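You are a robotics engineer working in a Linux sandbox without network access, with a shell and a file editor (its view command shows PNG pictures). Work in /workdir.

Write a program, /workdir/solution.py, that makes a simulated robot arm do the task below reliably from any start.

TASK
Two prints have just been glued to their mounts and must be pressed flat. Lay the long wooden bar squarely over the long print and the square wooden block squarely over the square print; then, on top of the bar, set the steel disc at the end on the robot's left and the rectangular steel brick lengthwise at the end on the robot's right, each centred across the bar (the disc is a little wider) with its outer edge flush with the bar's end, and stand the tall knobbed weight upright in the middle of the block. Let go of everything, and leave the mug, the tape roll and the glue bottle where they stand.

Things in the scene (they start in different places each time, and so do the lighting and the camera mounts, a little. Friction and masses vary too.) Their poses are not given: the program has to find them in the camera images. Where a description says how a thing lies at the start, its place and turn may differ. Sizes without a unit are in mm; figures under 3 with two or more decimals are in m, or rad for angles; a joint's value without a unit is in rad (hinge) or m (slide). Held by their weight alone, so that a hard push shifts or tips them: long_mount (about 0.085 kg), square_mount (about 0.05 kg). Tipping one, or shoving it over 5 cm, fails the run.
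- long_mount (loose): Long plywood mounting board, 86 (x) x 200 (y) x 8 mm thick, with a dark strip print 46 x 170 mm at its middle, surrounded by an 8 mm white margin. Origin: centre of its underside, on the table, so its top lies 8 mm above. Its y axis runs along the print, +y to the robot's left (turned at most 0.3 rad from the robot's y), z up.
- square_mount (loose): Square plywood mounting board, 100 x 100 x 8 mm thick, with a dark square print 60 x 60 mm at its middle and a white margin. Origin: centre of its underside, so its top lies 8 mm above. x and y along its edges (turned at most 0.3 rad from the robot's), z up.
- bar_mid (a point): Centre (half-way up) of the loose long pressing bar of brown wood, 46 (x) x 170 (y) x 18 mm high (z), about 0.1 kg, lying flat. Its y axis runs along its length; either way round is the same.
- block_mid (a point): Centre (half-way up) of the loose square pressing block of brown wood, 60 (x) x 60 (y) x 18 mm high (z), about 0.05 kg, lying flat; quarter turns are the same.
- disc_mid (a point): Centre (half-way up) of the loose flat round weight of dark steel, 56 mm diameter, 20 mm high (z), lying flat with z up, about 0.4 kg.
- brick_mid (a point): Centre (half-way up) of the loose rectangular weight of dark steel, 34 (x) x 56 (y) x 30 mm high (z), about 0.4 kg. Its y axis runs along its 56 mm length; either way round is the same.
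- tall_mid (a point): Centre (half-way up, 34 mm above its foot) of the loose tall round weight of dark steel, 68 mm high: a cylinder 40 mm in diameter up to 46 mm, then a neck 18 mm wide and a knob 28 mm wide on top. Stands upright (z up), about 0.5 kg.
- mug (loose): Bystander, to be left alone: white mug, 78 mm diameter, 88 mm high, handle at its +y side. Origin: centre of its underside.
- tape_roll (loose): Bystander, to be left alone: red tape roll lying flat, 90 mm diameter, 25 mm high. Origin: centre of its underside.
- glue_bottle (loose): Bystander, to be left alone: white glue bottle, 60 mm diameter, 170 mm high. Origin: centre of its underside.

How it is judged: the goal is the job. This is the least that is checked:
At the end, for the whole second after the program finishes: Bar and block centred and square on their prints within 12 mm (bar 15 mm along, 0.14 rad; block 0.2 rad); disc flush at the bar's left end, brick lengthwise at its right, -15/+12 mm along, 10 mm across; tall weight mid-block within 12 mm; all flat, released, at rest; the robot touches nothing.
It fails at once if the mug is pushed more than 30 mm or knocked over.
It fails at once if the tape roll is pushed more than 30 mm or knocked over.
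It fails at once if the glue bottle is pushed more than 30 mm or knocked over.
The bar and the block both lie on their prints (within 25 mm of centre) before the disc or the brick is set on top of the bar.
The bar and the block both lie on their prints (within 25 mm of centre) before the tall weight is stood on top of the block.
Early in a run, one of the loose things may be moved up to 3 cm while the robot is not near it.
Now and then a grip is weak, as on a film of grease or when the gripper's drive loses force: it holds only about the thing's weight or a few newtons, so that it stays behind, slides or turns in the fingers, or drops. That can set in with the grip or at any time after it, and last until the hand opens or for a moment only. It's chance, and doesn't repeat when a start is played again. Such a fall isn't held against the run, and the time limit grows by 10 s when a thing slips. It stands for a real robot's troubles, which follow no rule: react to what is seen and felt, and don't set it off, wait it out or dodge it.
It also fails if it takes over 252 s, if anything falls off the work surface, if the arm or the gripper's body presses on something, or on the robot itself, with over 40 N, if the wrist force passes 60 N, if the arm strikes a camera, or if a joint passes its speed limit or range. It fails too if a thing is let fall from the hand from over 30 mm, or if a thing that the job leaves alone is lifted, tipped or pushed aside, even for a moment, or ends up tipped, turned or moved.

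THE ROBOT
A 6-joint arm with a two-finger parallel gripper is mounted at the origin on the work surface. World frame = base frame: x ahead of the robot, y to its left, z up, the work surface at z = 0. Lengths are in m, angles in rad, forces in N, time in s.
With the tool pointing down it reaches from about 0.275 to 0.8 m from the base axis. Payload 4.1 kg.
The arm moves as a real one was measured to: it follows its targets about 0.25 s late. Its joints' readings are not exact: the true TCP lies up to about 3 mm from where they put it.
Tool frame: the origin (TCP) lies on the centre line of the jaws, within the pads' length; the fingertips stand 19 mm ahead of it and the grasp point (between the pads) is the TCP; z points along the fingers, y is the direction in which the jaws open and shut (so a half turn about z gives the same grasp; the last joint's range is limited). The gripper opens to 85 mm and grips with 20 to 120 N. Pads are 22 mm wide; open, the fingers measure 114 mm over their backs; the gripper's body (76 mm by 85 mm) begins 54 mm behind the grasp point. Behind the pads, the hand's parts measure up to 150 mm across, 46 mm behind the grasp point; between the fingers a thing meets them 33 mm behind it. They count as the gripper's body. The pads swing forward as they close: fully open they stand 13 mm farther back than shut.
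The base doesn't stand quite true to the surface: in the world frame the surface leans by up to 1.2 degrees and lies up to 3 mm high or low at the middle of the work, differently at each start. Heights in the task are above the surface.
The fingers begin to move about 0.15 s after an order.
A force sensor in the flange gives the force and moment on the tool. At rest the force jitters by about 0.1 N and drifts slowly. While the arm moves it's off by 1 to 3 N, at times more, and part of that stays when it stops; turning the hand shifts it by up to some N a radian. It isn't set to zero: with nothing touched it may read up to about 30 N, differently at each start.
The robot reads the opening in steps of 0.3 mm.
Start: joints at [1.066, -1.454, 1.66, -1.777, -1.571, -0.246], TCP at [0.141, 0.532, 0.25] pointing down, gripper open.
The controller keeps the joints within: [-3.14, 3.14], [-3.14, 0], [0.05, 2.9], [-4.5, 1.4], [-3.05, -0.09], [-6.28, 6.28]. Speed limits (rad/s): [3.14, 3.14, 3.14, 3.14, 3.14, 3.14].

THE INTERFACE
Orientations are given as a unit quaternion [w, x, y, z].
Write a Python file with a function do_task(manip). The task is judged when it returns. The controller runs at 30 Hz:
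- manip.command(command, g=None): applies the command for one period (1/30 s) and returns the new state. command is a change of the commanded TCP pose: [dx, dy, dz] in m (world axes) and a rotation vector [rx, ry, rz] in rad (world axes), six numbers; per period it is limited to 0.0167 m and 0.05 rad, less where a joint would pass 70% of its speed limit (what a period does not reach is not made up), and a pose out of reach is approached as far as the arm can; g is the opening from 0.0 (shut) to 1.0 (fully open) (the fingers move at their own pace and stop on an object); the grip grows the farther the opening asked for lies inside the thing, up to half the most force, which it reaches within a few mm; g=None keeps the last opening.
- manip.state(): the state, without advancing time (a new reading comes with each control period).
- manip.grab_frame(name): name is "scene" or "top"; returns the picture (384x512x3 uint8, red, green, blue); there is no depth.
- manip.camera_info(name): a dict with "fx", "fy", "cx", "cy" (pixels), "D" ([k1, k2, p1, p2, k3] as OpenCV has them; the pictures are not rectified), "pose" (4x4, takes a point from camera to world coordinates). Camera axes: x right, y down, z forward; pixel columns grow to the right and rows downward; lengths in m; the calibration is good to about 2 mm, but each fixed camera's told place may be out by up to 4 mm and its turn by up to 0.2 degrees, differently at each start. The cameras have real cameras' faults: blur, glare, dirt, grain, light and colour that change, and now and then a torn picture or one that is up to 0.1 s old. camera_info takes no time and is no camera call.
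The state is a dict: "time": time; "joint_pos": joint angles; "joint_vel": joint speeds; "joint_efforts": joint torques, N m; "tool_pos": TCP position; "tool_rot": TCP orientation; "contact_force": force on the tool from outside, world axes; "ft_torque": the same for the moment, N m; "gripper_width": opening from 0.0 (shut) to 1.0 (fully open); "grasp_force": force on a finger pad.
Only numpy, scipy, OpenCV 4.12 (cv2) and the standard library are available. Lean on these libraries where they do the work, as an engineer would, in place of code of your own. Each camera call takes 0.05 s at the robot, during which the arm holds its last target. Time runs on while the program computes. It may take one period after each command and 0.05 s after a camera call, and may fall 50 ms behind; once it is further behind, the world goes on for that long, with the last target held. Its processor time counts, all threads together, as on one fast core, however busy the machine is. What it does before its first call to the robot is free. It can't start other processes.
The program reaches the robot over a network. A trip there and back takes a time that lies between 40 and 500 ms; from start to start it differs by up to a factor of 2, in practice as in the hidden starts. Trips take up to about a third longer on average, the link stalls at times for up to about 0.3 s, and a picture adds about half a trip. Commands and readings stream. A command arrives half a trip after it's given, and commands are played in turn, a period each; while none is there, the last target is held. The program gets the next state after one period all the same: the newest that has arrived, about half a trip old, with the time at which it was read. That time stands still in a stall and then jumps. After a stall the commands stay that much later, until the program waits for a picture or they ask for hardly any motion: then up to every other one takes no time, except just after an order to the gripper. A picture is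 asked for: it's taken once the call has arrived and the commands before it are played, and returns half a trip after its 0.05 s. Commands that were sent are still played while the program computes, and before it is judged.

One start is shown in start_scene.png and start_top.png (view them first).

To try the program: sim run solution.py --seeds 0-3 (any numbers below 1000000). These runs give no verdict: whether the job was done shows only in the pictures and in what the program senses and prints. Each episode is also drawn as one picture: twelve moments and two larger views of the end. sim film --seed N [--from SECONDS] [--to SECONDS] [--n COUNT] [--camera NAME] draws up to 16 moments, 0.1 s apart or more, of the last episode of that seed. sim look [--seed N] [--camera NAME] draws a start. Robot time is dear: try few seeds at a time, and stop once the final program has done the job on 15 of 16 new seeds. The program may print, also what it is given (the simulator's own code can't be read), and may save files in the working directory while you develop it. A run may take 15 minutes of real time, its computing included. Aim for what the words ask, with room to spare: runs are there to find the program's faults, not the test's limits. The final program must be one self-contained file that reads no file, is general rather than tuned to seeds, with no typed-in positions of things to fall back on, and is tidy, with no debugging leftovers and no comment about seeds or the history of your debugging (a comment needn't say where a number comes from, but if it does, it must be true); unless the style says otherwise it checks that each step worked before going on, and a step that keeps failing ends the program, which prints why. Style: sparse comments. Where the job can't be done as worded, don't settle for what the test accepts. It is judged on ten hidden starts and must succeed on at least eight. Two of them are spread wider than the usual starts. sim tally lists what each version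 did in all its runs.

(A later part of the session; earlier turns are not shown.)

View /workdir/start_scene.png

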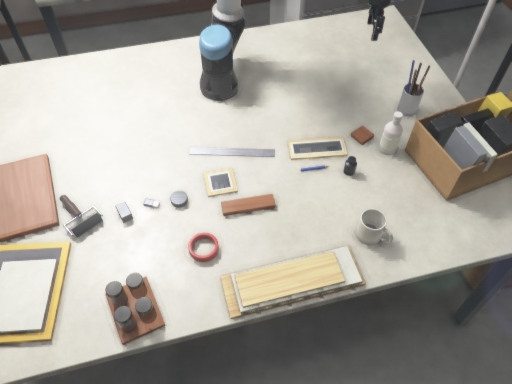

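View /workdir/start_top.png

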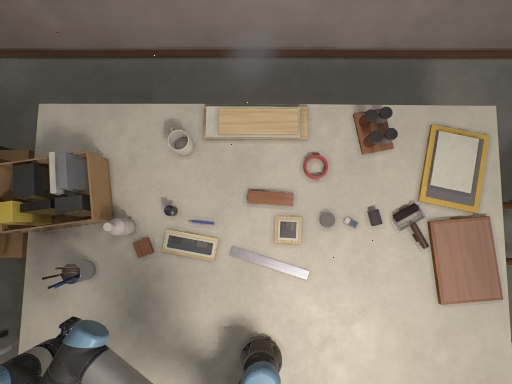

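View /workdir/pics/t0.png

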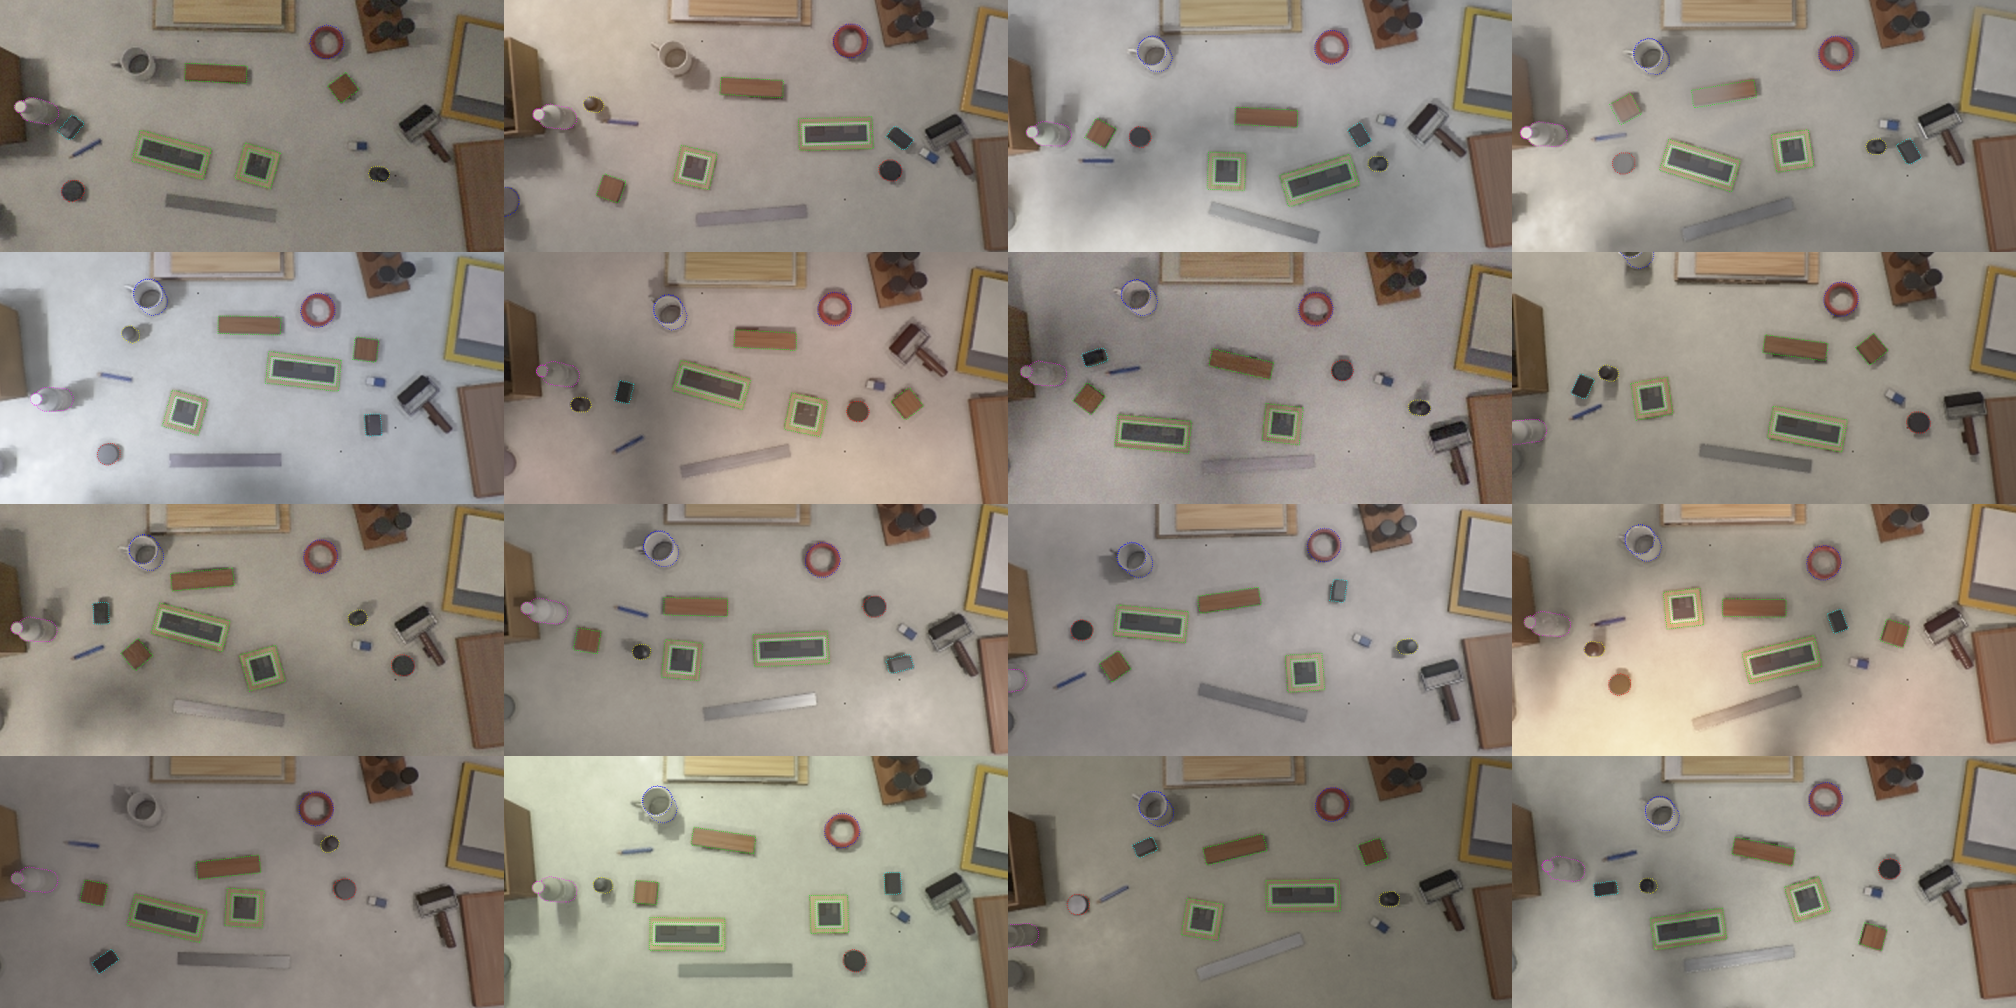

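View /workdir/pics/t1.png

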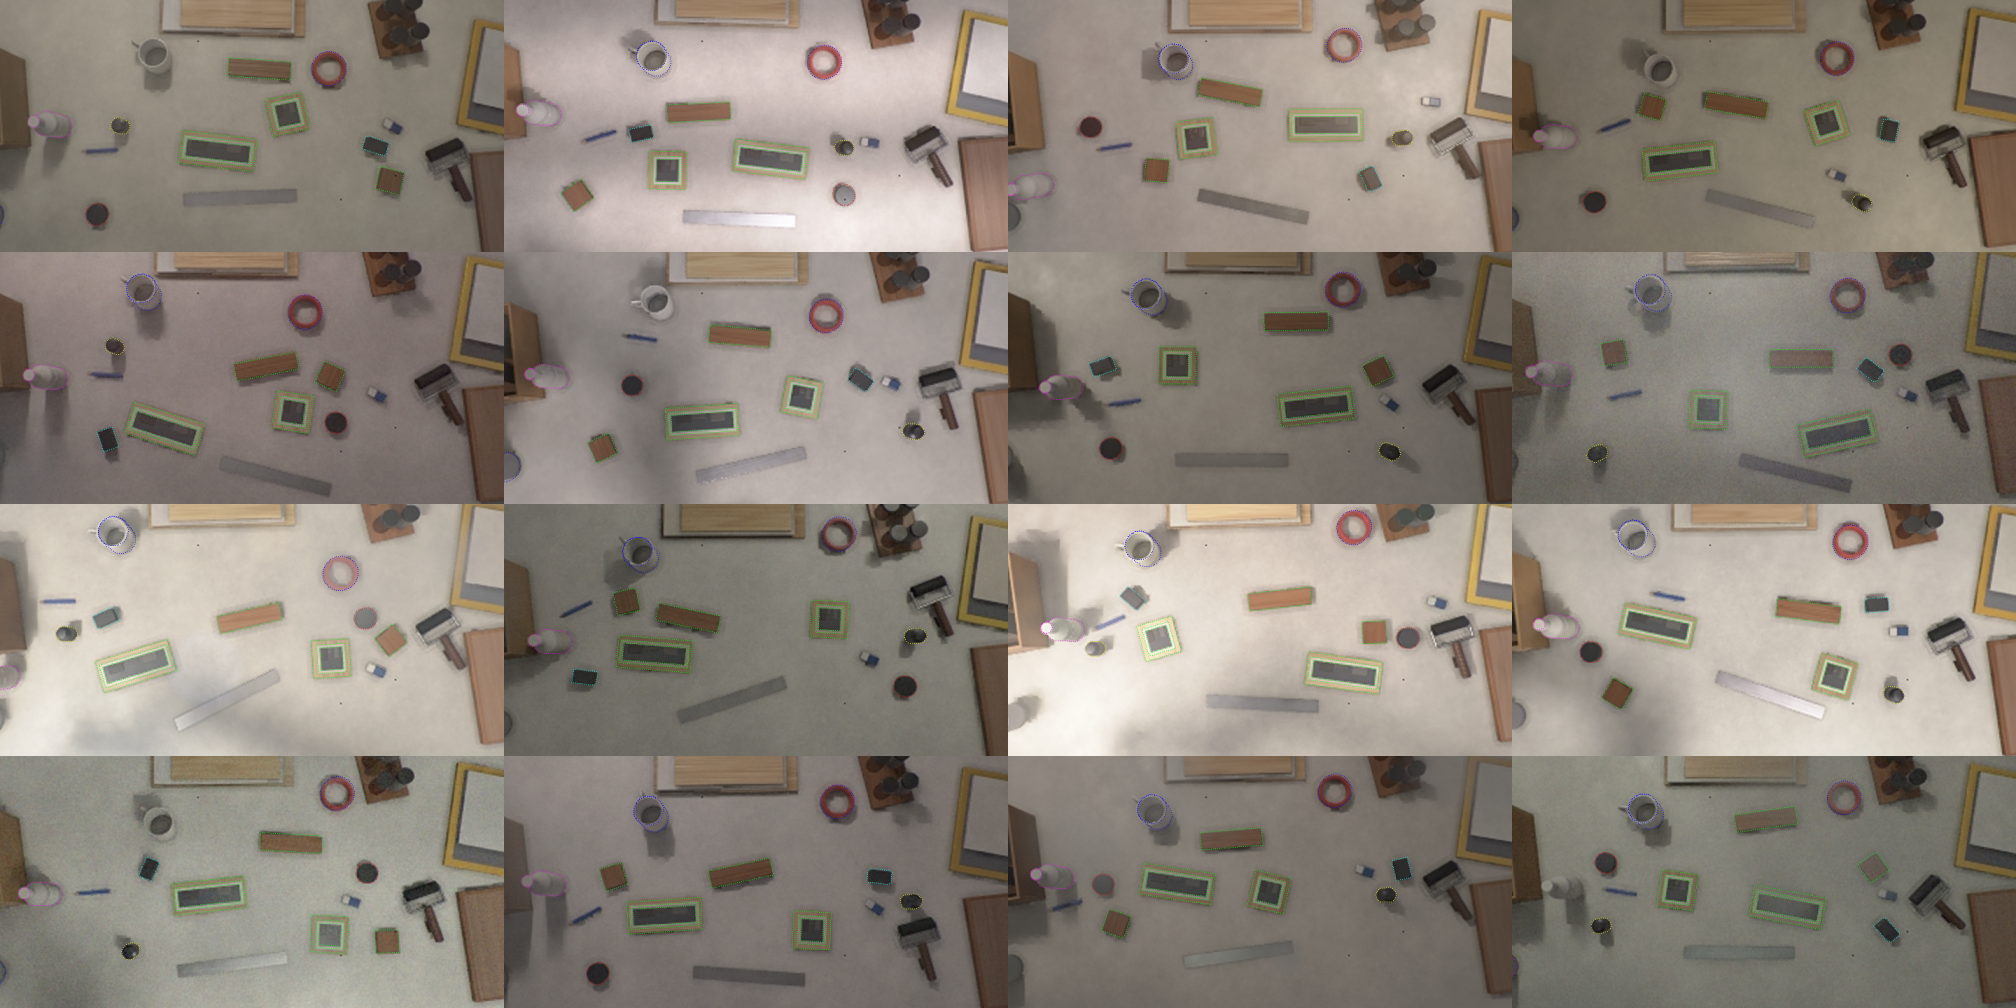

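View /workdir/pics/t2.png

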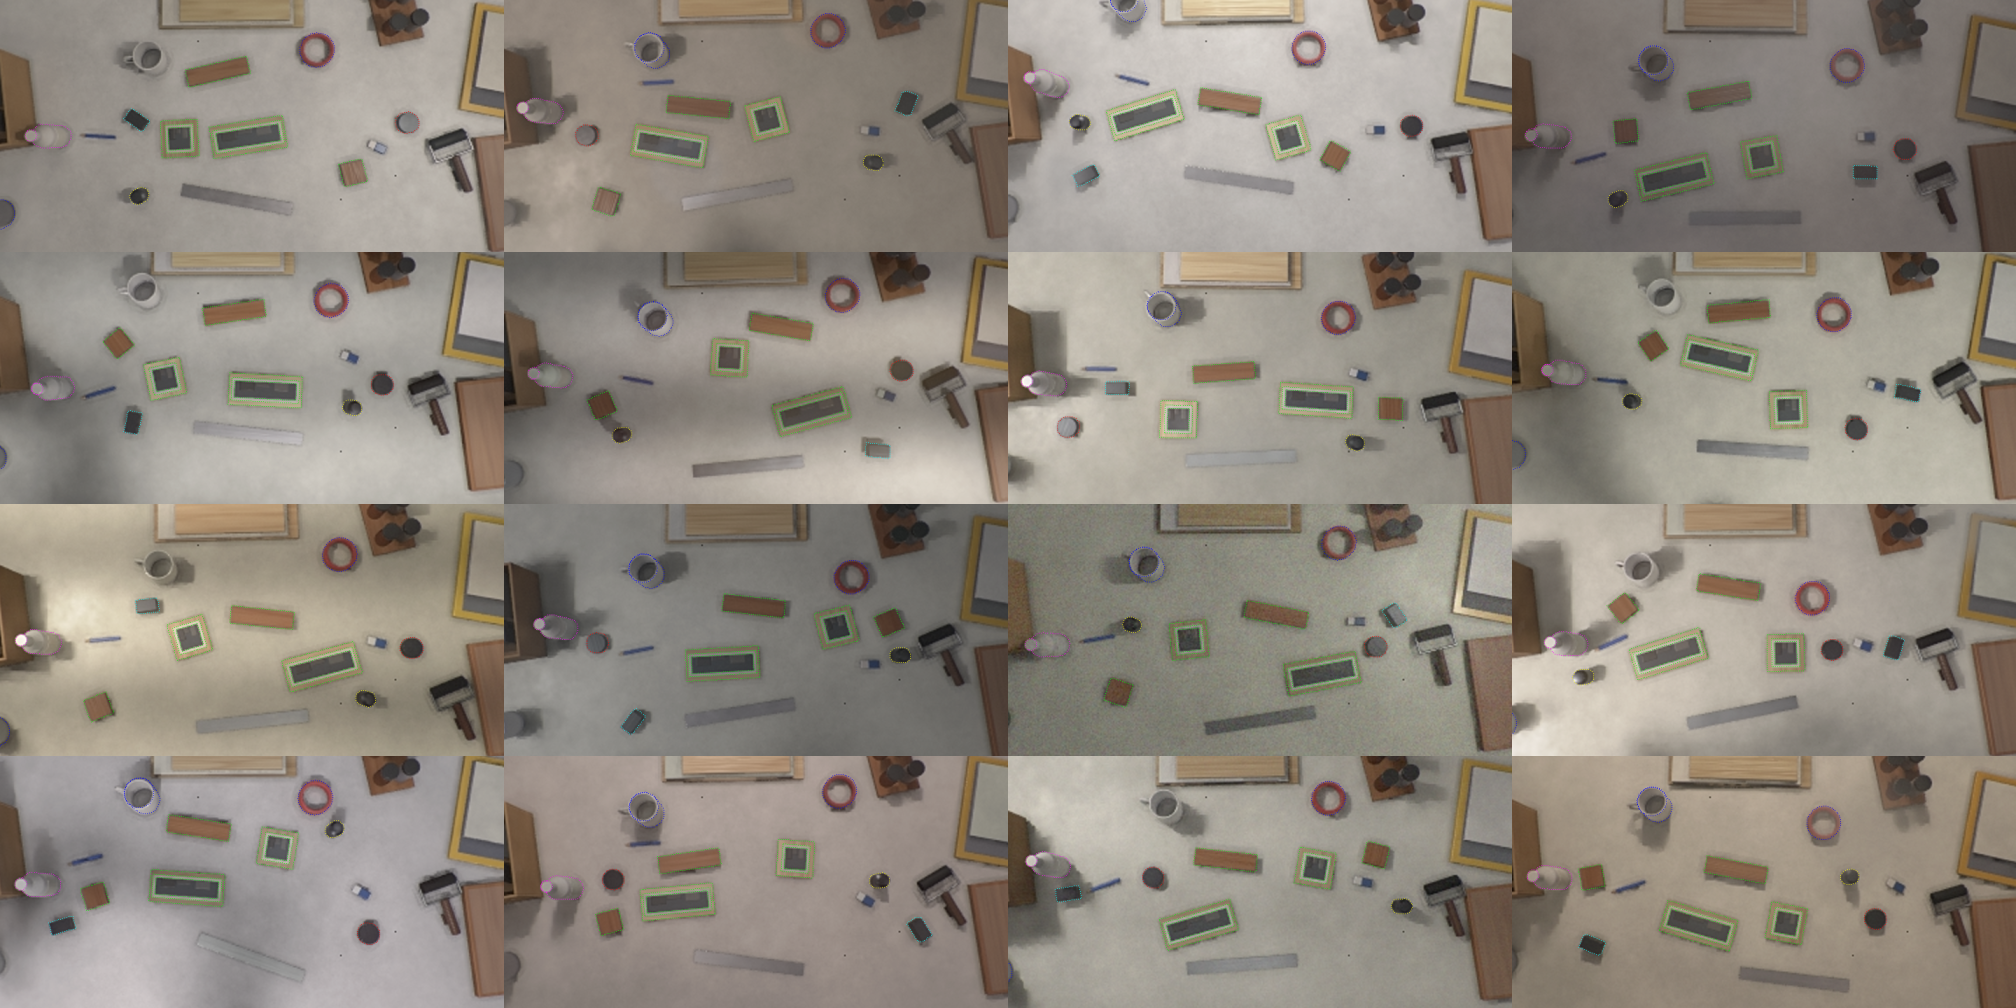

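```bash
cd /workdir; cp vision.py e1.py; cat >> e1.py <<'E'

import pickle
def do_task(m):
    rig=Rig([m.camera_info(n) for n in CAMERAS])
    views=[View(c,[m.grab_frame(n) for _ in range(2)]) for c,n in zip(rig.cameras,CAMERAS)]
    T=survey(rig,views)
    L=[];s=m.state();print('t',s['time'])
    P=s['tool_pos'].copy();q=s['tool_rot'];R=Rotation.from_quat(np.r_[q[1:],q[0]])
    tag=['']
    def cmd(d,r=(0,0,0),g=None):
        nonlocal P,R
        P=P+d;R=Rotation.from_rotvec(r)*R
        s=m.command(np.r_[d,r],g);L.append((tag[0],P.copy(),g,s));return s
    def hold(n,g=None):
        for _ in range(n): s=cmd(np.zeros(3),g=g)
        return s
    def move(p,yaw,T_):
        p=rig.to_robot(np.array(p));R1=Rotation.from_matrix(rig.lean@turn(yaw)@np.diag([1,-1,-1]))
        d=p-P;r=(R1*R.inv()).as_rotvec();u=np.linspace(0,1,int(T_*30)+1);u=u**3*(10-15*u+6*u*u)
        for du in np.diff(u):cmd(d*du,r*du)
    def press(name,lim,v=0.003):
        tag[0]=name+'_wait';hold(25);f0=np.mean([l[3]['contact_force'] for l in L[-5:]],0);tag[0]=name
        for i in range(240):
            s=cmd(np.array([0,0,-v/30]))
            if s['contact_force'][2]-f0[2]>lim:break
        hold(25)
        print(name,rig.to_table(L[-1][3]['tool_pos']),rig.to_table(P),L[-1][3]['contact_force']-f0)
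        tag[0]=name+'_up'
        for i in range(15):cmd(np.array([0,0,0.0007]))
    b=T['brick'];print({n:(t.xy.round(4),round(t.yaw,2)) for n,t in T.items()})
    tag[0]='go';move([0.33,0.25,0.15],np.pi/2,2);hold(10,0.0);move([0.33,0.25,0.026],np.pi/2,1.5)
    press('shut',4,0.002)
    hold(30,1.0);move([0.33,0.25,0.014],np.pi/2,1);press('open',4,0.002)
    tag[0]='go2';move([0.33,0.25,0.15],np.pi/2,1);y=np.pi/2+wrap(b.yaw+np.pi/2-np.pi/2,np.pi)
    move([*b.xy,0.15],y,3);hold(5,0.7);move([*b.xy,0.026],y,1.5);tag[0]='pre';hold(25);tag[0]='close';hold(45,0.0)
    tag[0]='lift';move([*b.xy,0.05],y,0.8);hold(25);move([*b.xy,0.031],y,0.8);press('set',4,0.002)
    move([*b.xy,0.027],y,0.8);tag[0]='open2';hold(40,0.7);move([*b.xy,0.15],y,1.2)
    pickle.dump((L,rig.lean,rig.origin),open('e1.pkl','wb'))
E
sim run e1.py --seeds 5; python3 - <<'E'
import pickle,numpy as np
np.set_printoptions(precision=2,suppress=True,linewidth=200)
L,lean,o=pickle.load(open('/workdir/e1.pkl','rb'))
for i,(t,P,g,s) in enumerate(L):
    if i%(3 if t in('close','open2') else 7)==0: print(i,t,'%.2f'%s['time'],((P-o)@lean*1000),(s['tool_pos']-P)*1000,s['contact_force'],s['ft_torque'],'%.1f %.1f'%(s['gripper_width']*85,s['grasp_force']))
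E
```

```text
seed 5: ran (44.12 s, 1.43 s of it while the program computed)
  peaks (forces smoothed over 0.04 s; joint_speed as a share of its limit): {'wrist_N': 57.11, 'joint_speed': 0.31}
  printed:
    t 3.2583
    {'long_mount': (array([ 0.5466, -0.1891]), np.float64(-0.13)), 'square_mount': (array([0.4383, 0.1341]), np.float64(-0.27)), 'bar': (array([ 0.6744, -0.0429]), np.float64(-0.03)), 'block': (array([ 0.6043, -0.3618]), np.float64(-0.16)), 'tape': (array([ 0.7143, -0.2321]), np.float64(0.0)), 'disc': (array([0.3314, 0.3375]), np.float64(0.0)), 'brick': (array([ 0.3988, -0.3718]), np.float64(-1.52)), 'tall': (array([0.6503, 0.2783]), np.float64(0.0)), 'bottle': (array([0.4778, 0.4685]), np.float64(0.0)), 'mug': (array([0.7465, 0.2208]), np.float64(0.0))}
    shut [0.33019282 0.24989371 0.01724383] [0.32995797 0.2498197  0.01620175] [-22.59910432 -11.18381405  51.03413337]
    open [0.33014509 0.24992092 0.00421039] [0.32995425 0.24980376 0.00333524] [-15.27056778  -8.74558434  46.1759719 ]
    set [ 0.39908978 -0.37233144  0.02620669] [ 0.3987551  -0.37186705  0.02526769] [-2.23731218  2.54917426 19.57732939]
seed 5 drawn, picture: /workdir/pics/film_9_5.png
1 run
0 go 3.29 [141.81 536.19 242.21] [-0.01  0.01  0.  ] [ 1.58 -9.26 -1.87] [-0.54 -0.16  0.38] 85.0 0.0
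7 go 3.54 [145.41 530.7  240.44] [-3.63  5.46  1.85] [ 1.79 -9.16 -1.91] [-0.54 -0.16  0.37] 85.0 0.0
14 go 3.77 [161.28 506.58 232.67] [-19.42  29.32   9.97] [ 1.32 -9.61 -1.9 ] [-0.54 -0.15  0.38] 85.0 0.0
21 go 4.02 [191.03 461.33 218.09] [-46.24  69.76  23.68] [ 2.37 -8.67 -1.57] [-0.5  -0.15  0.37] 85.0 0.0
28 go 4.23 [230.02 402.04 198.99] [-75.17 113.82  38.71] [ 1.79 -8.79 -0.65] [-0.49 -0.11  0.37] 85.0 0.0
35 go 4.47 [270.26 340.85 179.27] [-91.2  139.33  47.51] [ 0.45 -6.76 -1.42] [-0.47 -0.1   0.35] 85.0 0.0
42 go 4.71 [303.32 290.57 163.07] [-87.28 135.18  46.17] [ 1.09 -8.12 -1.88] [-0.52 -0.13  0.36] 85.0 0.0
49 go 4.95 [323.32 260.16 153.27] [-66.2  104.11  35.45] [ 0.24 -8.41 -2.62] [-0.58 -0.14  0.35] 85.0 0.0
56 go 5.12 [329.78 250.33 150.11] [-45.71  72.69  24.62] [ 3.   -8.99 -1.26] [-0.62 -0.18  0.36] 85.0 0.0
63 go 5.38 [330. 250. 150.] [-17.63  28.62   9.58] [ 0.88 -9.3  -2.6 ] [-0.62 -0.19  0.34] 85.0 0.0
70 go 5.63 [330.   250.   149.99] [-3.74  6.21  2.08] [  0.66 -10.53  -2.07] [-0.65 -0.13  0.36] 85.0 0.0
77 go 5.87 [330.   250.   144.76] [-0.66  0.96  5.58] [ 1.02 -9.88 -1.28] [-0.6  -0.11  0.34] 65.9 0.0
84 go 6.11 [330.   250.   123.98] [-0.19 -0.32 25.98] [ 1.28 -9.67 -1.72] [-0.57 -0.13  0.34] 29.3 0.0
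91 go 6.33 [330.   250.    90.58] [-0.18 -0.96 55.56] [ 0.79 -9.69 -1.39] [-0.59 -0.11  0.34] 0.0 0.0
98 go 6.58 [330.   250.    56.24] [-0.01 -1.23 72.38] [  1.4  -10.49  -1.39] [-0.65 -0.11  0.37] 0.0 0.0
105 go 6.81 [330.   250.    33.18] [ 0.3  -1.04 67.05] [ 0.61 -9.46 -0.83] [-0.62 -0.09  0.35] 0.0 0.0
112 go 7.03 [330.  250.   26.1] [ 0.45 -0.59 43.09] [ 2.31 -9.92 -2.1 ] [-0.61 -0.12  0.35] 0.0 0.0
119 shut_wait 7.20 [330. 250.  26.] [ 0.32 -0.28 22.07] [ 0.09 -9.08 -1.52] [-0.61 -0.11  0.34] 0.0 0.0
126 shut_wait 7.48 [330. 250.  26.] [ 0.07 -0.06  4.08] [ 1.83 -9.4  -1.61] [-0.57 -0.13  0.35] 0.0 0.0
133 shut_wait 7.75 [330. 250.  26.] [-0.01 -0.01  0.51] [ 1.04 -9.9  -1.79] [-0.63 -0.1   0.35] 0.0 0.0
140 shut 7.98 [330.   250.    25.93] [-0.   -0.    0.14] [ 0.75 -9.9  -1.9 ] [-0.6  -0.11  0.35] 0.0 0.0
147 shut 8.10 [330.   249.99  25.47] [-0.01 -0.    0.55] [ 1.   -9.69 -1.82] [-0.59 -0.1   0.34] 0.0 0.0
154 shut 8.42 [330.   249.98  25.  ] [-0.01 -0.    0.97] [ 0.89 -9.61 -1.72] [-0.6  -0.11  0.34] 0.0 0.0
161 shut 8.67 [329.99 249.97  24.53] [ 0.01 -0.    1.22] [ 1.34 -9.73 -1.63] [-0.59 -0.12  0.35] 0.0 0.0
168 shut 8.92 [329.99 249.96  24.07] [-0.   -0.    1.24] [  1.04 -10.02  -1.53] [-0.62 -0.11  0.35] 0.0 0.0
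175 shut 9.15 [329.99 249.96  23.6 ] [-0.   -0.    1.24] [ 1.13 -9.62 -1.07] [-0.59 -0.12  0.34] 0.0 0.0
182 shut 9.28 [329.99 249.95  23.13] [ 0.   -0.    1.45] [ 1.23 -9.74 -1.14] [-0.61 -0.11  0.35] 0.0 0.0
189 shut 9.61 [329.99 249.94  22.67] [ 0.   -0.    1.26] [ 1.19 -9.8  -0.69] [-0.63 -0.1   0.36] 0.0 0.0
196 shut 9.84 [329.98 249.93  22.2 ] [ 0.   -0.    1.26] [ 1.14 -9.6  -1.21] [-0.6  -0.12  0.34] 0.0 0.0
203 shut 10.08 [329.98 249.92  21.73] [-0.   -0.    1.25] [  1.48 -10.09  -1.57] [-0.6  -0.14  0.36] 0.0 0.0
210 shut 10.32 [329.98 249.91  21.27] [-0.   -0.    1.24] [  1.64 -10.06  -1.85] [-0.6  -0.17  0.38] 0.0 0.0
217 shut 10.53 [329.98 249.9   20.8 ] [-0.   -0.    1.28] [ 1.65 -9.31 -1.93] [-0.58 -0.15  0.35] 0.0 0.0
224 shut 10.78 [329.98 249.9   20.33] [-0.   -0.    1.25] [ 1.79 -9.86 -1.32] [-0.61 -0.13  0.36] 0.0 0.0
231 shut 11.02 [329.97 249.89  19.87] [-0.   -0.    1.24] [ 1.02 -9.88 -1.43] [-0.6  -0.13  0.35] 0.0 0.0
238 shut 11.25 [329.97 249.88  19.4 ] [-0.   -0.    1.24] [ 1.46 -9.89 -1.44] [-0.62 -0.15  0.37] 0.0 0.0
245 shut 11.47 [329.97 249.87  18.93] [-0.   -0.    1.26] [ 1.15 -9.56 -1.62] [-0.6  -0.14  0.35] 0.0 0.0
252 shut 11.70 [329.97 249.86  18.47] [-0.   -0.    1.28] [ 1.43 -9.37 -1.35] [-0.58 -0.13  0.34] 0.0 0.0
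259 shut 11.95 [329.97 249.85  18.  ] [-0.   -0.    1.25] [ 0.82 -9.71 -2.  ] [-0.59 -0.11  0.34] 0.0 0.0
266 shut 12.18 [329.96 249.84  17.53] [0.   0.   1.26] [ 1.32 -9.92 -1.7 ] [-0.59 -0.13  0.35] 0.0 0.0
273 shut 12.38 [329.96 249.84  17.07] [0.   0.   1.33] [ 0.95 -9.86 -1.74] [-0.6  -0.11  0.34] 0.0 0.0
280 shut 12.62 [329.96 249.83  16.6 ] [-0.   -0.    1.31] [  1.17 -10.05  -1.49] [-0.61 -0.1   0.35] 0.0 0.0
287 shut 12.88 [329.96 249.82  16.2 ] [0.03 0.01 1.3 ] [ -3.24 -11.54   8.  ] [-1.07  1.02  0.36] 0.0 4.7
294 shut 13.07 [329.96 249.82  16.2 ] [0.1  0.02 1.21] [ -9.74 -14.8   23.16] [-1.88  2.84  0.39] 0.0 12.2
301 shut 13.35 [329.96 249.82  16.2 ] [0.2  0.04 1.08] [-18.56 -19.27  42.56] [-2.98  5.26  0.43] -0.0 22.2
308 shut 13.57 [329.96 249.82  16.2 ] [0.22 0.05 1.04] [-21.41 -20.74  48.26] [-3.3   5.99  0.43] -0.0 25.0
315 shut_up 13.82 [329.97 249.87  19.  ] [ 0.22  0.06 -1.76] [-21.95 -20.92  49.06] [-3.37  6.14  0.45] -0.0 25.6
322 shut_up 14.05 [329.99 249.96  23.9 ] [ 0.2   0.05 -6.62] [-19.53 -20.25  43.66] [-3.13  5.56  0.43] -0.0 22.9
329 shut_up 14.28 [330.   250.01  26.7 ] [ 0.01  0.01 -8.15] [ 1.61 -9.94 -2.22] [-0.6  -0.15  0.36] 0.0 0.0
336 shut_up 14.52 [330.   250.01  26.7 ] [ 0.01  0.01 -3.97] [ 0.82 -9.39 -1.6 ] [-0.59 -0.11  0.35] 0.0 0.0
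343 shut_up 14.68 [330.   250.01  26.7 ] [ 0.02  0.01 -1.51] [  1.04 -10.03  -1.57] [-0.61 -0.13  0.36] 2.5 0.0
350 shut_up 14.98 [330.   250.01  26.7 ] [ 0.02  0.01 -0.15] [ 0.66 -9.89 -1.21] [-0.62 -0.07  0.34] 46.8 0.0
357 shut_up 15.20 [330.   250.01  26.7 ] [-0.   -0.   -0.02] [ 0.53 -9.81 -1.46] [-0.62 -0.08  0.33] 77.4 0.0
364 shut_up 15.44 [330.   250.01  25.15] [-0.01 -0.03  1.54] [ 0.52 -9.83 -1.49] [-0.6  -0.08  0.34] 85.0 0.0
371 shut_up 15.68 [330.   250.01  20.35] [-0.02 -0.11  6.34] [ 0.56 -9.97 -1.49] [-0.61 -0.07  0.34] 85.0 0.0
378 shut_up 15.88 [330.   250.    15.55] [-0.02 -0.18 10.55] [ 0.86 -9.54 -1.49] [-0.58 -0.09  0.33] 85.0 0.0
385 shut_up 16.12 [330. 250.  14.] [-0.01 -0.14  8.69] [  1.42 -10.14  -1.28] [-0.61 -0.14  0.36] 85.0 0.0
392 open_wait 16.37 [330. 250.  14.] [-0.01 -0.07  3.82] [ 1.41 -9.87 -1.96] [-0.61 -0.15  0.35] 85.0 0.0
399 open_wait 16.57 [330. 250.  14.] [-0.02 -0.03  1.07] [ 2.04 -9.53 -1.96] [-0.59 -0.15  0.36] 85.0 0.0
406 open_wait 16.85 [330. 250.  14.] [-0.01 -0.01  0.12] [ 0.92 -9.96 -1.13] [-0.63 -0.07  0.34] 85.0 0.0
413 open 17.05 [330.   250.    13.87] [-0.01 -0.    0.15] [  0.89 -10.04  -1.03] [-0.62 -0.07  0.35] 85.0 0.0
420 open 17.31 [330.   249.99  13.4 ] [-0.   0.   0.6] [  1.06 -10.    -1.07] [-0.62 -0.08  0.34] 85.0 0.0
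427 open 17.55 [330.   249.98  12.93] [ 0.   -0.    0.92] [ 0.71 -9.99 -0.94] [-0.62 -0.09  0.35] 85.0 0.0
434 open 17.78 [329.99 249.97  12.47] [ 0.   -0.    1.03] [ 0.94 -9.74 -1.76] [-0.61 -0.11  0.35] 85.0 0.0
441 open 17.98 [329.99 249.96  12.  ] [-0.   -0.    1.14] [ 1.23 -9.59 -2.05] [-0.59 -0.14  0.35] 85.0 0.0
448 open 18.23 [329.99 249.95  11.53] [ 0.   -0.    1.11] [  0.6  -10.26  -1.66] [-0.63 -0.11  0.35] 85.0 0.0
455 open 18.47 [329.99 249.95  11.07] [-0.   -0.    1.12] [ 1.27 -9.6  -1.75] [-0.59 -0.12  0.35] 85.0 0.0
462 open 18.72 [329.99 249.94  10.6 ] [-0.    0.    1.09] [ 0.77 -9.72 -1.38] [-0.61 -0.1   0.34] 85.0 0.0
469 open 18.92 [329.98 249.93  10.13] [-0.   -0.    1.16] [ 1.17 -9.95 -1.33] [-0.62 -0.1   0.35] 85.0 0.0
476 open 19.15 [329.98 249.92   9.67] [-0.01 -0.    1.17] [ 0.76 -9.78 -1.38] [-0.61 -0.09  0.34] 85.0 0.0
483 open 19.42 [329.98 249.91   9.2 ] [-0.01 -0.    1.11] [ 1.24 -9.88 -0.91] [-0.61 -0.11  0.36] 85.0 0.0
490 open 19.64 [329.98 249.9    8.73] [-0.    0.    1.13] [ 1.69 -9.86 -1.07] [-0.62 -0.14  0.37] 85.0 0.0
497 open 19.87 [329.98 249.89   8.27] [-0.01 -0.    1.14] [  1.48 -10.04  -0.81] [-0.62 -0.13  0.36] 85.0 0.0
504 open 20.11 [329.97 249.89   7.8 ] [-0.   -0.    1.13] [  1.14 -10.24  -1.25] [-0.61 -0.13  0.36] 85.0 0.0
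511 open 20.35 [329.97 249.88   7.33] [-0.   -0.    1.11] [  1.16 -10.08  -1.33] [-0.62 -0.1   0.35] 85.0 0.0
518 open 20.55 [329.97 249.87   6.87] [-0.   -0.    1.18] [ 1.35 -9.99 -1.34] [-0.62 -0.14  0.37] 85.0 0.0
525 open 20.82 [329.97 249.86   6.4 ] [-0.   -0.    1.12] [  1.25 -10.46  -1.43] [-0.63 -0.12  0.37] 85.0 0.0
532 open 21.03 [329.97 249.85   5.93] [-0.    0.    1.16] [  1.3  -10.18  -0.97] [-0.64 -0.1   0.37] 85.0 0.0
539 open 21.23 [329.96 249.84   5.47] [-0.   -0.    1.24] [  1.88 -10.43  -1.08] [-0.65 -0.15  0.38] 85.0 0.0
546 open 21.52 [329.96 249.83   5.  ] [ 0.   -0.    1.13] [  1.96 -10.2   -1.13] [-0.62 -0.15  0.37] 85.0 0.0
553 open 21.73 [329.96 249.83   4.54] [-0.   -0.    1.16] [ 1.57 -9.85 -1.33] [-0.62 -0.15  0.37] 85.0 0.0
560 open 21.97 [329.96 249.82   4.07] [-0.   -0.    1.16] [  1.64 -10.06  -1.41] [-0.61 -0.15  0.37] 85.0 0.0
567 open 22.22 [329.96 249.81   3.6 ] [-0.   -0.    1.13] [ 1.61 -9.71 -1.71] [-0.59 -0.15  0.35] 85.0 0.0
574 open 22.44 [329.95 249.8    3.34] [0.05 0.02 1.13] [ -2.84 -12.24  12.72] [-1.21  1.65  0.49] 85.0 7.0
581 open 22.68 [329.95 249.8    3.34] [0.12 0.07 0.99] [ -8.92 -15.38  30.25] [-2.03  3.98  0.64] 85.0 15.8
588 open 22.92 [329.95 249.8    3.34] [0.17 0.09 0.89] [-13.4  -17.97  42.84] [-2.65  5.7   0.78] 85.0 22.2
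595 open 23.12 [329.95 249.8    3.34] [0.18 0.1  0.88] [-14.28 -18.58  45.18] [-2.77  6.01  0.8 ] 85.0 23.3
602 open_up 23.32 [329.97 249.88   7.53] [ 0.18  0.1  -3.32] [-14.32 -18.66  45.15] [-2.8   6.07  0.81] 85.0 23.6
609 open_up 23.61 [329.99 249.97  12.43] [ 0.12  0.07 -8.09] [-10.21 -16.53  29.01] [-2.16  4.16  0.68] 85.0 15.6
616 go2 23.81 [330.   250.    18.67] [  0.02   0.09 -12.51] [  1.14 -10.81  -2.54] [-0.65 -0.12  0.38] 85.0 0.0
623 go2 24.07 [330.   250.    57.06] [  0.2    0.8  -45.85] [  0.82 -10.41  -2.01] [-0.63 -0.12  0.37] 85.0 0.0
630 go2 24.31 [330.   250.   114.38] [  0.35   1.71 -97.21] [ 1.33 -9.26 -2.79] [-0.58 -0.13  0.34] 85.0 0.0
637 go2 24.55 [330.   250.   147.38] [   0.97    2.   -100.82] [ 0.82 -9.9  -3.23] [-0.6  -0.15  0.36] 85.0 0.0
644 go2 24.78 [330.02 249.78 150.  ] [  1.76   1.69 -53.55] [ 1.97 -9.07 -2.07] [-0.57 -0.15  0.34] 85.0 0.0
651 go2 25.00 [330.79 242.83 150.  ] [  0.38   7.83 -16.53] [ 0.6  -9.85 -0.85] [-0.59 -0.09  0.33] 85.0 0.0
658 go2 25.22 [333.42 219.07 150.  ] [-3.07 30.94 -2.8 ] [  1.6  -10.4   -1.78] [-0.59 -0.16  0.36] 85.0 0.0
665 go2 25.48 [338.38 174.23 150.  ] [-7.7  70.12  0.86] [ 1.66 -9.28 -1.48] [-0.53 -0.14  0.35] 85.0 0.0
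672 go2 25.72 [345.59 109.1  150.  ] [-12.62 116.06   2.07] [ 2.8  -8.72 -1.04] [-0.53 -0.15  0.37] 85.0 0.0
679 go2 25.95 [354.52  28.34 150.  ] [-16.66 158.18   2.99] [ 0.85 -9.6  -2.13] [-0.51 -0.19  0.38] 85.0 0.0
686 go2 26.14 [364.39 -60.88 150.  ] [-20.51 200.52   3.8 ] [-0.81 -7.79 -0.21] [-0.52 -0.14  0.36] 85.0 0.0
693 go2 26.37 [ 374.26 -150.1   150.  ] [-22.15 223.62   4.19] [ 3.07 -7.85 -2.42] [-0.52 -0.25  0.37] 85.0 0.0
700 go2 26.64 [ 383.19 -230.87  150.  ] [-19.18 207.49   3.88] [ 4.17 -8.51 -3.01] [-0.61 -0.28  0.37] 85.0 0.0
707 go2 26.88 [ 390.4  -295.99  150.  ] [-16.52 184.62   3.89] [ 3.86 -8.67 -0.7 ] [-0.61 -0.28  0.3 ] 85.0 0.0
714 go2 27.09 [ 395.36 -340.83  150.  ] [-13.54 151.29   3.65] [  5.42 -10.28  -1.57] [-0.69 -0.34  0.27] 85.0 0.0
721 go2 27.32 [ 397.99 -364.59  150.  ] [ -9.47 104.61   2.8 ] [ 4.71 -8.5  -1.26] [-0.74 -0.36  0.2 ] 85.0 0.0
728 go2 27.45 [ 398.76 -371.54  150.  ] [-7.1  77.44  2.14] [  6.42 -10.72  -2.1 ] [-0.8  -0.39  0.16] 85.0 0.0
735 go2 27.81 [ 398.78 -371.76  150.  ] [-1.92 20.28  0.55] [  5.07 -11.82  -2.82] [-0.83 -0.36  0.13] 85.0 0.0
742 go2 28.05 [ 398.78 -371.76  147.62] [-0.62  6.02  2.56] [  4.32 -10.25  -0.73] [-0.75 -0.34  0.11] 85.0 0.0
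749 go2 28.27 [ 398.78 -371.76  131.56] [-0.22  0.96 18.45] [ 5.81 -9.98 -2.09] [-0.73 -0.4   0.07] 79.6 0.0
756 go2 28.48 [ 398.78 -371.76  100.81] [-0.22 -0.68 48.87] [  5.08 -10.43  -1.43] [-0.72 -0.35  0.1 ] 59.6 0.0
763 go2 28.73 [ 398.78 -371.76   65.36] [-0.28 -1.43 77.76] [  4.89 -10.7   -0.7 ] [-0.69 -0.35  0.09] 59.6 0.0
770 go2 28.98 [ 398.78 -371.76   38.12] [-0.17 -1.77 82.12] [  5.23 -11.29  -2.35] [-0.74 -0.37  0.1 ] 59.6 0.0
777 go2 29.22 [ 398.78 -371.76   26.76] [-0.   -1.54 61.5 ] [  5.87 -10.54  -1.57] [-0.72 -0.36  0.1 ] 59.6 0.0
784 pre 29.44 [ 398.78 -371.76   26.  ] [ 0.07 -0.91 31.41] [ 4.8  -9.92 -2.  ] [-0.72 -0.38  0.09] 59.6 0.0
791 pre 29.68 [ 398.78 -371.76   26.  ] [ 0.01 -0.27  9.82] [  4.91 -10.05  -2.12] [-0.72 -0.35  0.1 ] 59.6 0.0
798 pre 29.92 [ 398.78 -371.76   26.  ] [-0.02 -0.03  1.72] [  5.09 -10.9   -1.62] [-0.75 -0.36  0.11] 59.6 0.0
805 pre 30.07 [ 398.78 -371.76   26.  ] [-0.01  0.    0.52] [  5.59 -10.66  -1.2 ] [-0.71 -0.36  0.08] 59.6 0.0
807 close 30.13 [ 398.78 -371.76   26.  ] [-0.02 -0.    0.3 ] [  5.57 -10.56  -1.43] [-0.72 -0.38  0.08] 59.6 0.0
810 close 30.31 [ 398.78 -371.76   26.  ] [-0.   -0.    0.07] [  5.64 -10.41  -1.47] [-0.72 -0.38  0.08] 59.6 0.0
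813 close 30.41 [ 398.78 -371.76   26.  ] [-0.    0.    0.03] [  5.59 -10.5   -1.6 ] [-0.72 -0.39  0.08] 59.6 0.0
816 close 30.50 [ 398.78 -371.76   26.  ] [-0.   -0.    0.02] [  5.76 -10.58  -1.45] [-0.71 -0.39  0.07] 59.6 0.0
819 close 30.54 [ 398.78 -371.76   26.  ] [-0.   -0.    0.01] [  6.   -10.25  -1.41] [-0.71 -0.39  0.07] 59.6 0.0
822 close 30.68 [ 398.78 -371.76   26.  ] [-0.  0.  0.] [  5.87 -10.5   -1.63] [-0.72 -0.39  0.07] 47.5 0.0
825 close 30.80 [ 398.78 -371.76   26.  ] [ 0.19 -0.28  0.37] [ 3.92 -9.33  7.7 ] [-0.46 -0.17  0.1 ] 32.5 63.8
828 close 30.91 [ 398.78 -371.76   26.  ] [ 0.15 -0.24  0.32] [  5.75 -11.39   2.71] [-0.73 -0.4   0.1 ] 32.5 62.9
831 close 31.01 [ 398.78 -371.76   26.  ] [ 0.15 -0.24  0.32] [  5.68 -11.47   2.76] [-0.73 -0.4   0.1 ] 32.5 62.9
834 close 31.11 [ 398.78 -371.76   26.  ] [ 0.15 -0.24  0.32] [  5.68 -11.17   2.46] [-0.74 -0.4   0.1 ] 32.5 62.9
837 close 31.21 [ 398.78 -371.76   26.  ] [ 0.15 -0.24  0.32] [  5.5  -11.04   2.57] [-0.74 -0.4   0.09] 32.5 62.9
840 close 31.28 [ 398.78 -371.76   26.  ] [ 0.15 -0.23  0.32] [  5.81 -11.12   2.48] [-0.73 -0.39  0.09] 32.5 62.9
843 close 31.36 [ 398.78 -371.76   26.  ] [ 0.15 -0.24  0.31] [  5.66 -11.1    2.24] [-0.74 -0.39  0.1 ] 32.5 62.9
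846 close 31.50 [ 398.78 -371.76   26.  ] [ 0.15 -0.24  0.32] [  5.53 -11.31   2.4 ] [-0.73 -0.39  0.1 ] 32.5 62.9
849 close 31.59 [ 398.78 -371.76   26.  ] [ 0.16 -0.24  0.32] [  5.6  -11.16   2.43] [-0.75 -0.39  0.1 ] 32.5 62.9
854 lift 31.73 [ 398.78 -371.76   26.39] [ 0.15 -0.23 -0.07] [  5.53 -11.41   2.42] [-0.74 -0.39  0.1 ] 32.5 62.9
861 lift 32.02 [ 398.78 -371.76   34.32] [ 0.18 -0.08 -8.  ] [  5.56 -11.05   2.58] [-0.74 -0.39  0.11] 32.5 62.9
868 lift 32.23 [ 398.78 -371.76   46.35] [ -0.01   0.49 -19.87] [ 5.78 -9.96 -5.79] [-0.7  -0.36  0.09] 32.5 61.9
875 lift 32.48 [ 398.78 -371.76   50.  ] [ -0.1    0.55 -18.05] [  5.1  -10.3   -5.54] [-0.73 -0.34  0.1 ] 32.5 61.9
882 lift 32.69 [ 398.78 -371.76   50.  ] [-0.07  0.32 -8.37] [  5.29 -10.6   -5.48] [-0.74 -0.39  0.07] 32.5 61.9
889 lift 32.95 [ 398.78 -371.76   50.  ] [-0.1   0.19 -1.72] [  5.62 -10.43  -6.2 ] [-0.76 -0.38  0.09] 32.5 61.9
896 lift 33.17 [ 398.78 -371.76   50.  ] [-0.12  0.2  -0.55] [  6.06 -10.7   -5.68] [-0.75 -0.41  0.07] 32.5 61.9
903 lift 33.41 [ 398.78 -371.76   49.7 ] [-0.14  0.21 -0.04] [  6.02 -10.57  -5.62] [-0.75 -0.43  0.07] 32.5 61.9
910 lift 33.65 [ 398.78 -371.76   43.41] [-0.16  0.1   6.27] [  5.92 -10.58  -6.08] [-0.76 -0.42  0.07] 32.5 61.9
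917 lift 33.88 [ 398.78 -371.76   33.89] [-0.19 -0.1  15.36] [  5.96 -10.89  -5.56] [-0.75 -0.42  0.06] 32.5 61.9
924 lift 34.12 [ 398.78 -371.76   31.  ] [-0.15 -0.06 13.23] [  5.16 -10.04  -4.97] [-0.73 -0.39  0.08] 32.5 61.9
931 set_wait 34.35 [ 398.78 -371.76   31.  ] [-0.16  0.1   5.74] [  5.43 -10.4   -5.3 ] [-0.74 -0.39  0.09] 32.5 61.9
938 set_wait 34.54 [ 398.78 -371.76   31.  ] [-0.16  0.2   1.66] [  5.39 -10.25  -5.39] [-0.73 -0.36  0.09] 32.5 61.9
945 set_wait 34.77 [ 398.78 -371.76   31.  ] [-0.15  0.22  0.05] [  5.15 -10.67  -5.64] [-0.73 -0.35  0.1 ] 32.5 61.9
952 set 35.03 [ 398.78 -371.77   30.8 ] [-0.14  0.22 -0.06] [  5.18 -10.28  -5.41] [-0.73 -0.35  0.09] 32.5 61.9
959 set 35.26 [ 398.78 -371.77   30.33] [-0.13  0.22  0.38] [  5.4  -10.56  -5.03] [-0.73 -0.35  0.1 ] 32.5 61.9
966 set 35.52 [ 398.77 -371.78   29.87] [-0.14  0.22  0.68] [  5.21 -10.25  -5.32] [-0.71 -0.35  0.09] 32.5 61.9
973 set 35.71 [ 398.77 -371.79   29.4 ] [-0.14  0.22  0.81] [  5.03 -10.46  -5.11] [-0.71 -0.35  0.09] 32.5 61.9
980 set 35.97 [ 398.77 -371.8    28.93] [-0.14  0.22  0.75] [  5.3  -10.18  -5.36] [-0.72 -0.36  0.08] 32.5 61.9
987 set 36.19 [ 398.77 -371.81   28.47] [-0.14  0.22  0.8 ] [  5.71 -10.16  -5.74] [-0.71 -0.39  0.07] 32.5 61.9
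994 set 36.43 [ 398.77 -371.82   28.  ] [-0.14  0.22  0.8 ] [  5.72 -10.22  -5.  ] [-0.71 -0.38  0.07] 32.5 61.9
1001 set 36.69 [ 398.76 -371.83   27.53] [-0.14  0.22  0.71] [  5.8  -10.67  -5.54] [-0.74 -0.4   0.08] 32.5 61.9
1008 set 36.90 [ 398.76 -371.83   27.07] [-0.14  0.22  0.77] [  4.94 -10.75  -5.68] [-0.74 -0.36  0.1 ] 32.5 61.9
1015 set 37.12 [ 398.76 -371.84   26.6 ] [-0.14  0.23  0.78] [  5.29 -10.62  -5.57] [-0.74 -0.37  0.1 ] 32.5 61.9
1022 set 37.19 [ 398.76 -371.85   26.13] [-0.14  0.22  1.1 ] [  5.24 -10.64  -5.64] [-0.75 -0.37  0.09] 32.5 61.9
1029 set 37.60 [ 398.76 -371.86   25.67] [-0.14  0.22  0.88] [  5.28 -11.18  -5.39] [-0.77 -0.36  0.1 ] 32.5 61.9
1036 set 37.84 [ 398.76 -371.87   25.27] [-0.03  0.05  1.1 ] [  4.87 -10.22  -0.07] [-0.57 -0.24  0.1 ] 32.5 62.5
1043 set 38.00 [ 398.76 -371.87   25.27] [ 0.1  -0.14  1.02] [ 4.23 -9.01  5.67] [-0.22 -0.03  0.1 ] 32.5 63.2
1050 set 38.31 [ 398.76 -371.87   25.27] [ 0.29 -0.42  0.94] [ 2.96 -7.89 12.92] [0.24 0.27 0.12] 32.5 64.2
1057 set 38.47 [ 398.76 -371.87   25.27] [ 0.32 -0.46  0.93] [ 3.05 -8.16 13.99] [0.28 0.28 0.12] 32.5 64.3
1064 set_up 38.77 [ 398.77 -371.82   28.07] [ 0.33 -0.49 -1.87] [ 3.16 -7.98 14.07] [0.3  0.3  0.12] 32.5 64.3
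1071 set_up 38.99 [ 398.79 -371.73   32.97] [ 0.33 -0.49 -6.77] [ 2.87 -8.09 14.3 ] [0.3  0.3  0.12] 32.5 64.3
1078 set_up 39.23 [ 398.8  -371.68   35.63] [-0.14  0.2  -8.73] [  5.04 -10.33  -5.2 ] [-0.74 -0.35  0.1 ] 32.5 61.8
1085 set_up 39.48 [ 398.79 -371.7    32.73] [-0.15  0.19 -1.44] [  5.07 -10.5   -5.81] [-0.74 -0.38  0.08] 32.5 61.8
1092 set_up 39.69 [ 398.78 -371.75   28.33] [-0.13  0.12  5.88] [  5.17 -10.56  -5.47] [-0.76 -0.37  0.1 ] 32.5 61.8
1099 set_up 39.94 [ 398.78 -371.76   27.  ] [-0.14  0.15  5.87] [  5.28 -10.57  -5.07] [-0.76 -0.35  0.1 ] 32.5 61.8
1101 open2 40.01 [ 398.78 -371.76   27.  ] [-0.15  0.17  5.15] [  4.68 -10.63  -5.12] [-0.76 -0.35  0.1 ] 32.5 61.8
1104 open2 40.11 [ 398.78 -371.76   27.  ] [-0.14  0.17  3.88] [  5.92 -10.99  -5.44] [-0.75 -0.37  0.1 ] 32.5 61.8
1107 open2 40.19 [ 398.78 -371.76   27.  ] [-0.15  0.19  2.67] [  5.57 -10.44  -5.42] [-0.75 -0.37  0.09] 32.5 61.8
1110 open2 40.28 [ 398.78 -371.76   27.  ] [-0.15  0.21  1.49] [  5.31 -10.65  -5.18] [-0.72 -0.34  0.1 ] 32.5 61.8
1113 open2 40.42 [ 398.78 -371.76   27.  ] [-0.15  0.22  0.4 ] [  4.9  -10.97  -4.68] [-0.7  -0.3   0.11] 33.1 36.8
1116 open2 40.51 [ 398.78 -371.76   27.  ] [-0.02  0.03  0.3 ] [  5.07 -11.02  -1.28] [-0.75 -0.36  0.1 ] 45.9 0.0
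1119 open2 40.61 [ 398.78 -371.76   27.  ] [-0.01 -0.    0.15] [  5.53 -10.81  -1.38] [-0.75 -0.38  0.09] 58.9 0.0
1122 open2 40.67 [ 398.78 -371.76   27.  ] [-0.01 -0.    0.1 ] [  5.54 -10.66  -1.46] [-0.73 -0.37  0.08] 59.6 0.0
1125 open2 40.73 [ 398.78 -371.76   27.  ] [-0.    0.    0.06] [  5.45 -10.55  -1.33] [-0.74 -0.36  0.09] 59.6 0.0
1128 open2 40.92 [ 398.78 -371.76   27.  ] [-0.01 -0.    0.01] [  5.14 -10.92  -1.27] [-0.72 -0.35  0.1 ] 59.6 0.0
1131 open2 41.02 [ 398.78 -371.76   27.  ] [0. 0. 0.] [  5.31 -10.77  -1.14] [-0.74 -0.35  0.11] 59.6 0.0
1134 open2 41.11 [ 398.78 -371.76   27.  ] [-0.01  0.   -0.  ] [  5.24 -10.7   -1.15] [-0.73 -0.35  0.1 ] 59.6 0.0
1137 open2 41.21 [ 398.78 -371.76   27.  ] [-0. -0.  0.] [  5.38 -10.69  -1.06] [-0.73 -0.35  0.09] 59.6 0.0
1140 open2 41.30 [ 398.78 -371.76   27.03] [-0.    0.   -0.03] [  5.35 -10.75  -1.17] [-0.73 -0.36  0.09] 59.6 0.0
1143 open2 41.41 [ 398.78 -371.76   28.42] [ 0.    0.03 -1.42] [  5.41 -10.92  -0.94] [-0.72 -0.36  0.09] 59.6 0.0
1146 open2 41.52 [ 398.78 -371.76   33.61] [ 0.03  0.12 -6.61] [  5.47 -10.68  -1.21] [-0.73 -0.36  0.09] 59.6 0.0
1149 open2 41.57 [ 398.78 -371.76   43.6 ] [  0.07   0.3  -16.59] [  5.38 -10.85  -1.14] [-0.72 -0.36  0.09] 59.6 0.0
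1152 open2 41.67 [ 398.78 -371.76   58.08] [  0.13   0.58 -31.07] [  5.49 -10.85  -1.29] [-0.73 -0.36  0.1 ] 59.6 0.0
1155 open2 41.78 [ 398.78 -371.76   75.79] [  0.18   0.93 -48.39] [  5.66 -11.05  -1.05] [-0.73 -0.36  0.09] 59.6 0.0
1158 open2 41.88 [ 398.78 -371.76   94.89] [  0.22   1.25 -65.55] [  5.01 -10.33  -1.73] [-0.73 -0.36  0.09] 59.6 0.0
1161 open2 41.93 [ 398.78 -371.76  113.29] [  0.32   1.51 -82.32] [  5.24 -10.59  -0.88] [-0.72 -0.36  0.1 ] 59.6 0.0
1164 open2 42.10 [ 398.78 -371.76  129.03] [  0.33   1.7  -89.82] [  4.42 -10.88  -2.17] [-0.77 -0.34  0.12] 59.6 0.0
1167 open2 42.21 [ 398.78 -371.76  140.6 ] [  0.41   1.6  -90.26] [  5.08 -11.49  -2.33] [-0.75 -0.37  0.1 ] 59.6 0.0
1170 open2 42.31 [ 398.78 -371.76  147.35] [  0.5    1.27 -82.87] [  4.79 -10.69  -3.06] [-0.76 -0.37  0.1 ] 59.6 0.0
1173 open2 42.38 [ 398.78 -371.76  149.81] [  0.55   0.94 -73.04] [ 5.08 -9.91 -3.71] [-0.72 -0.34  0.1 ] 59.6 0.0
```

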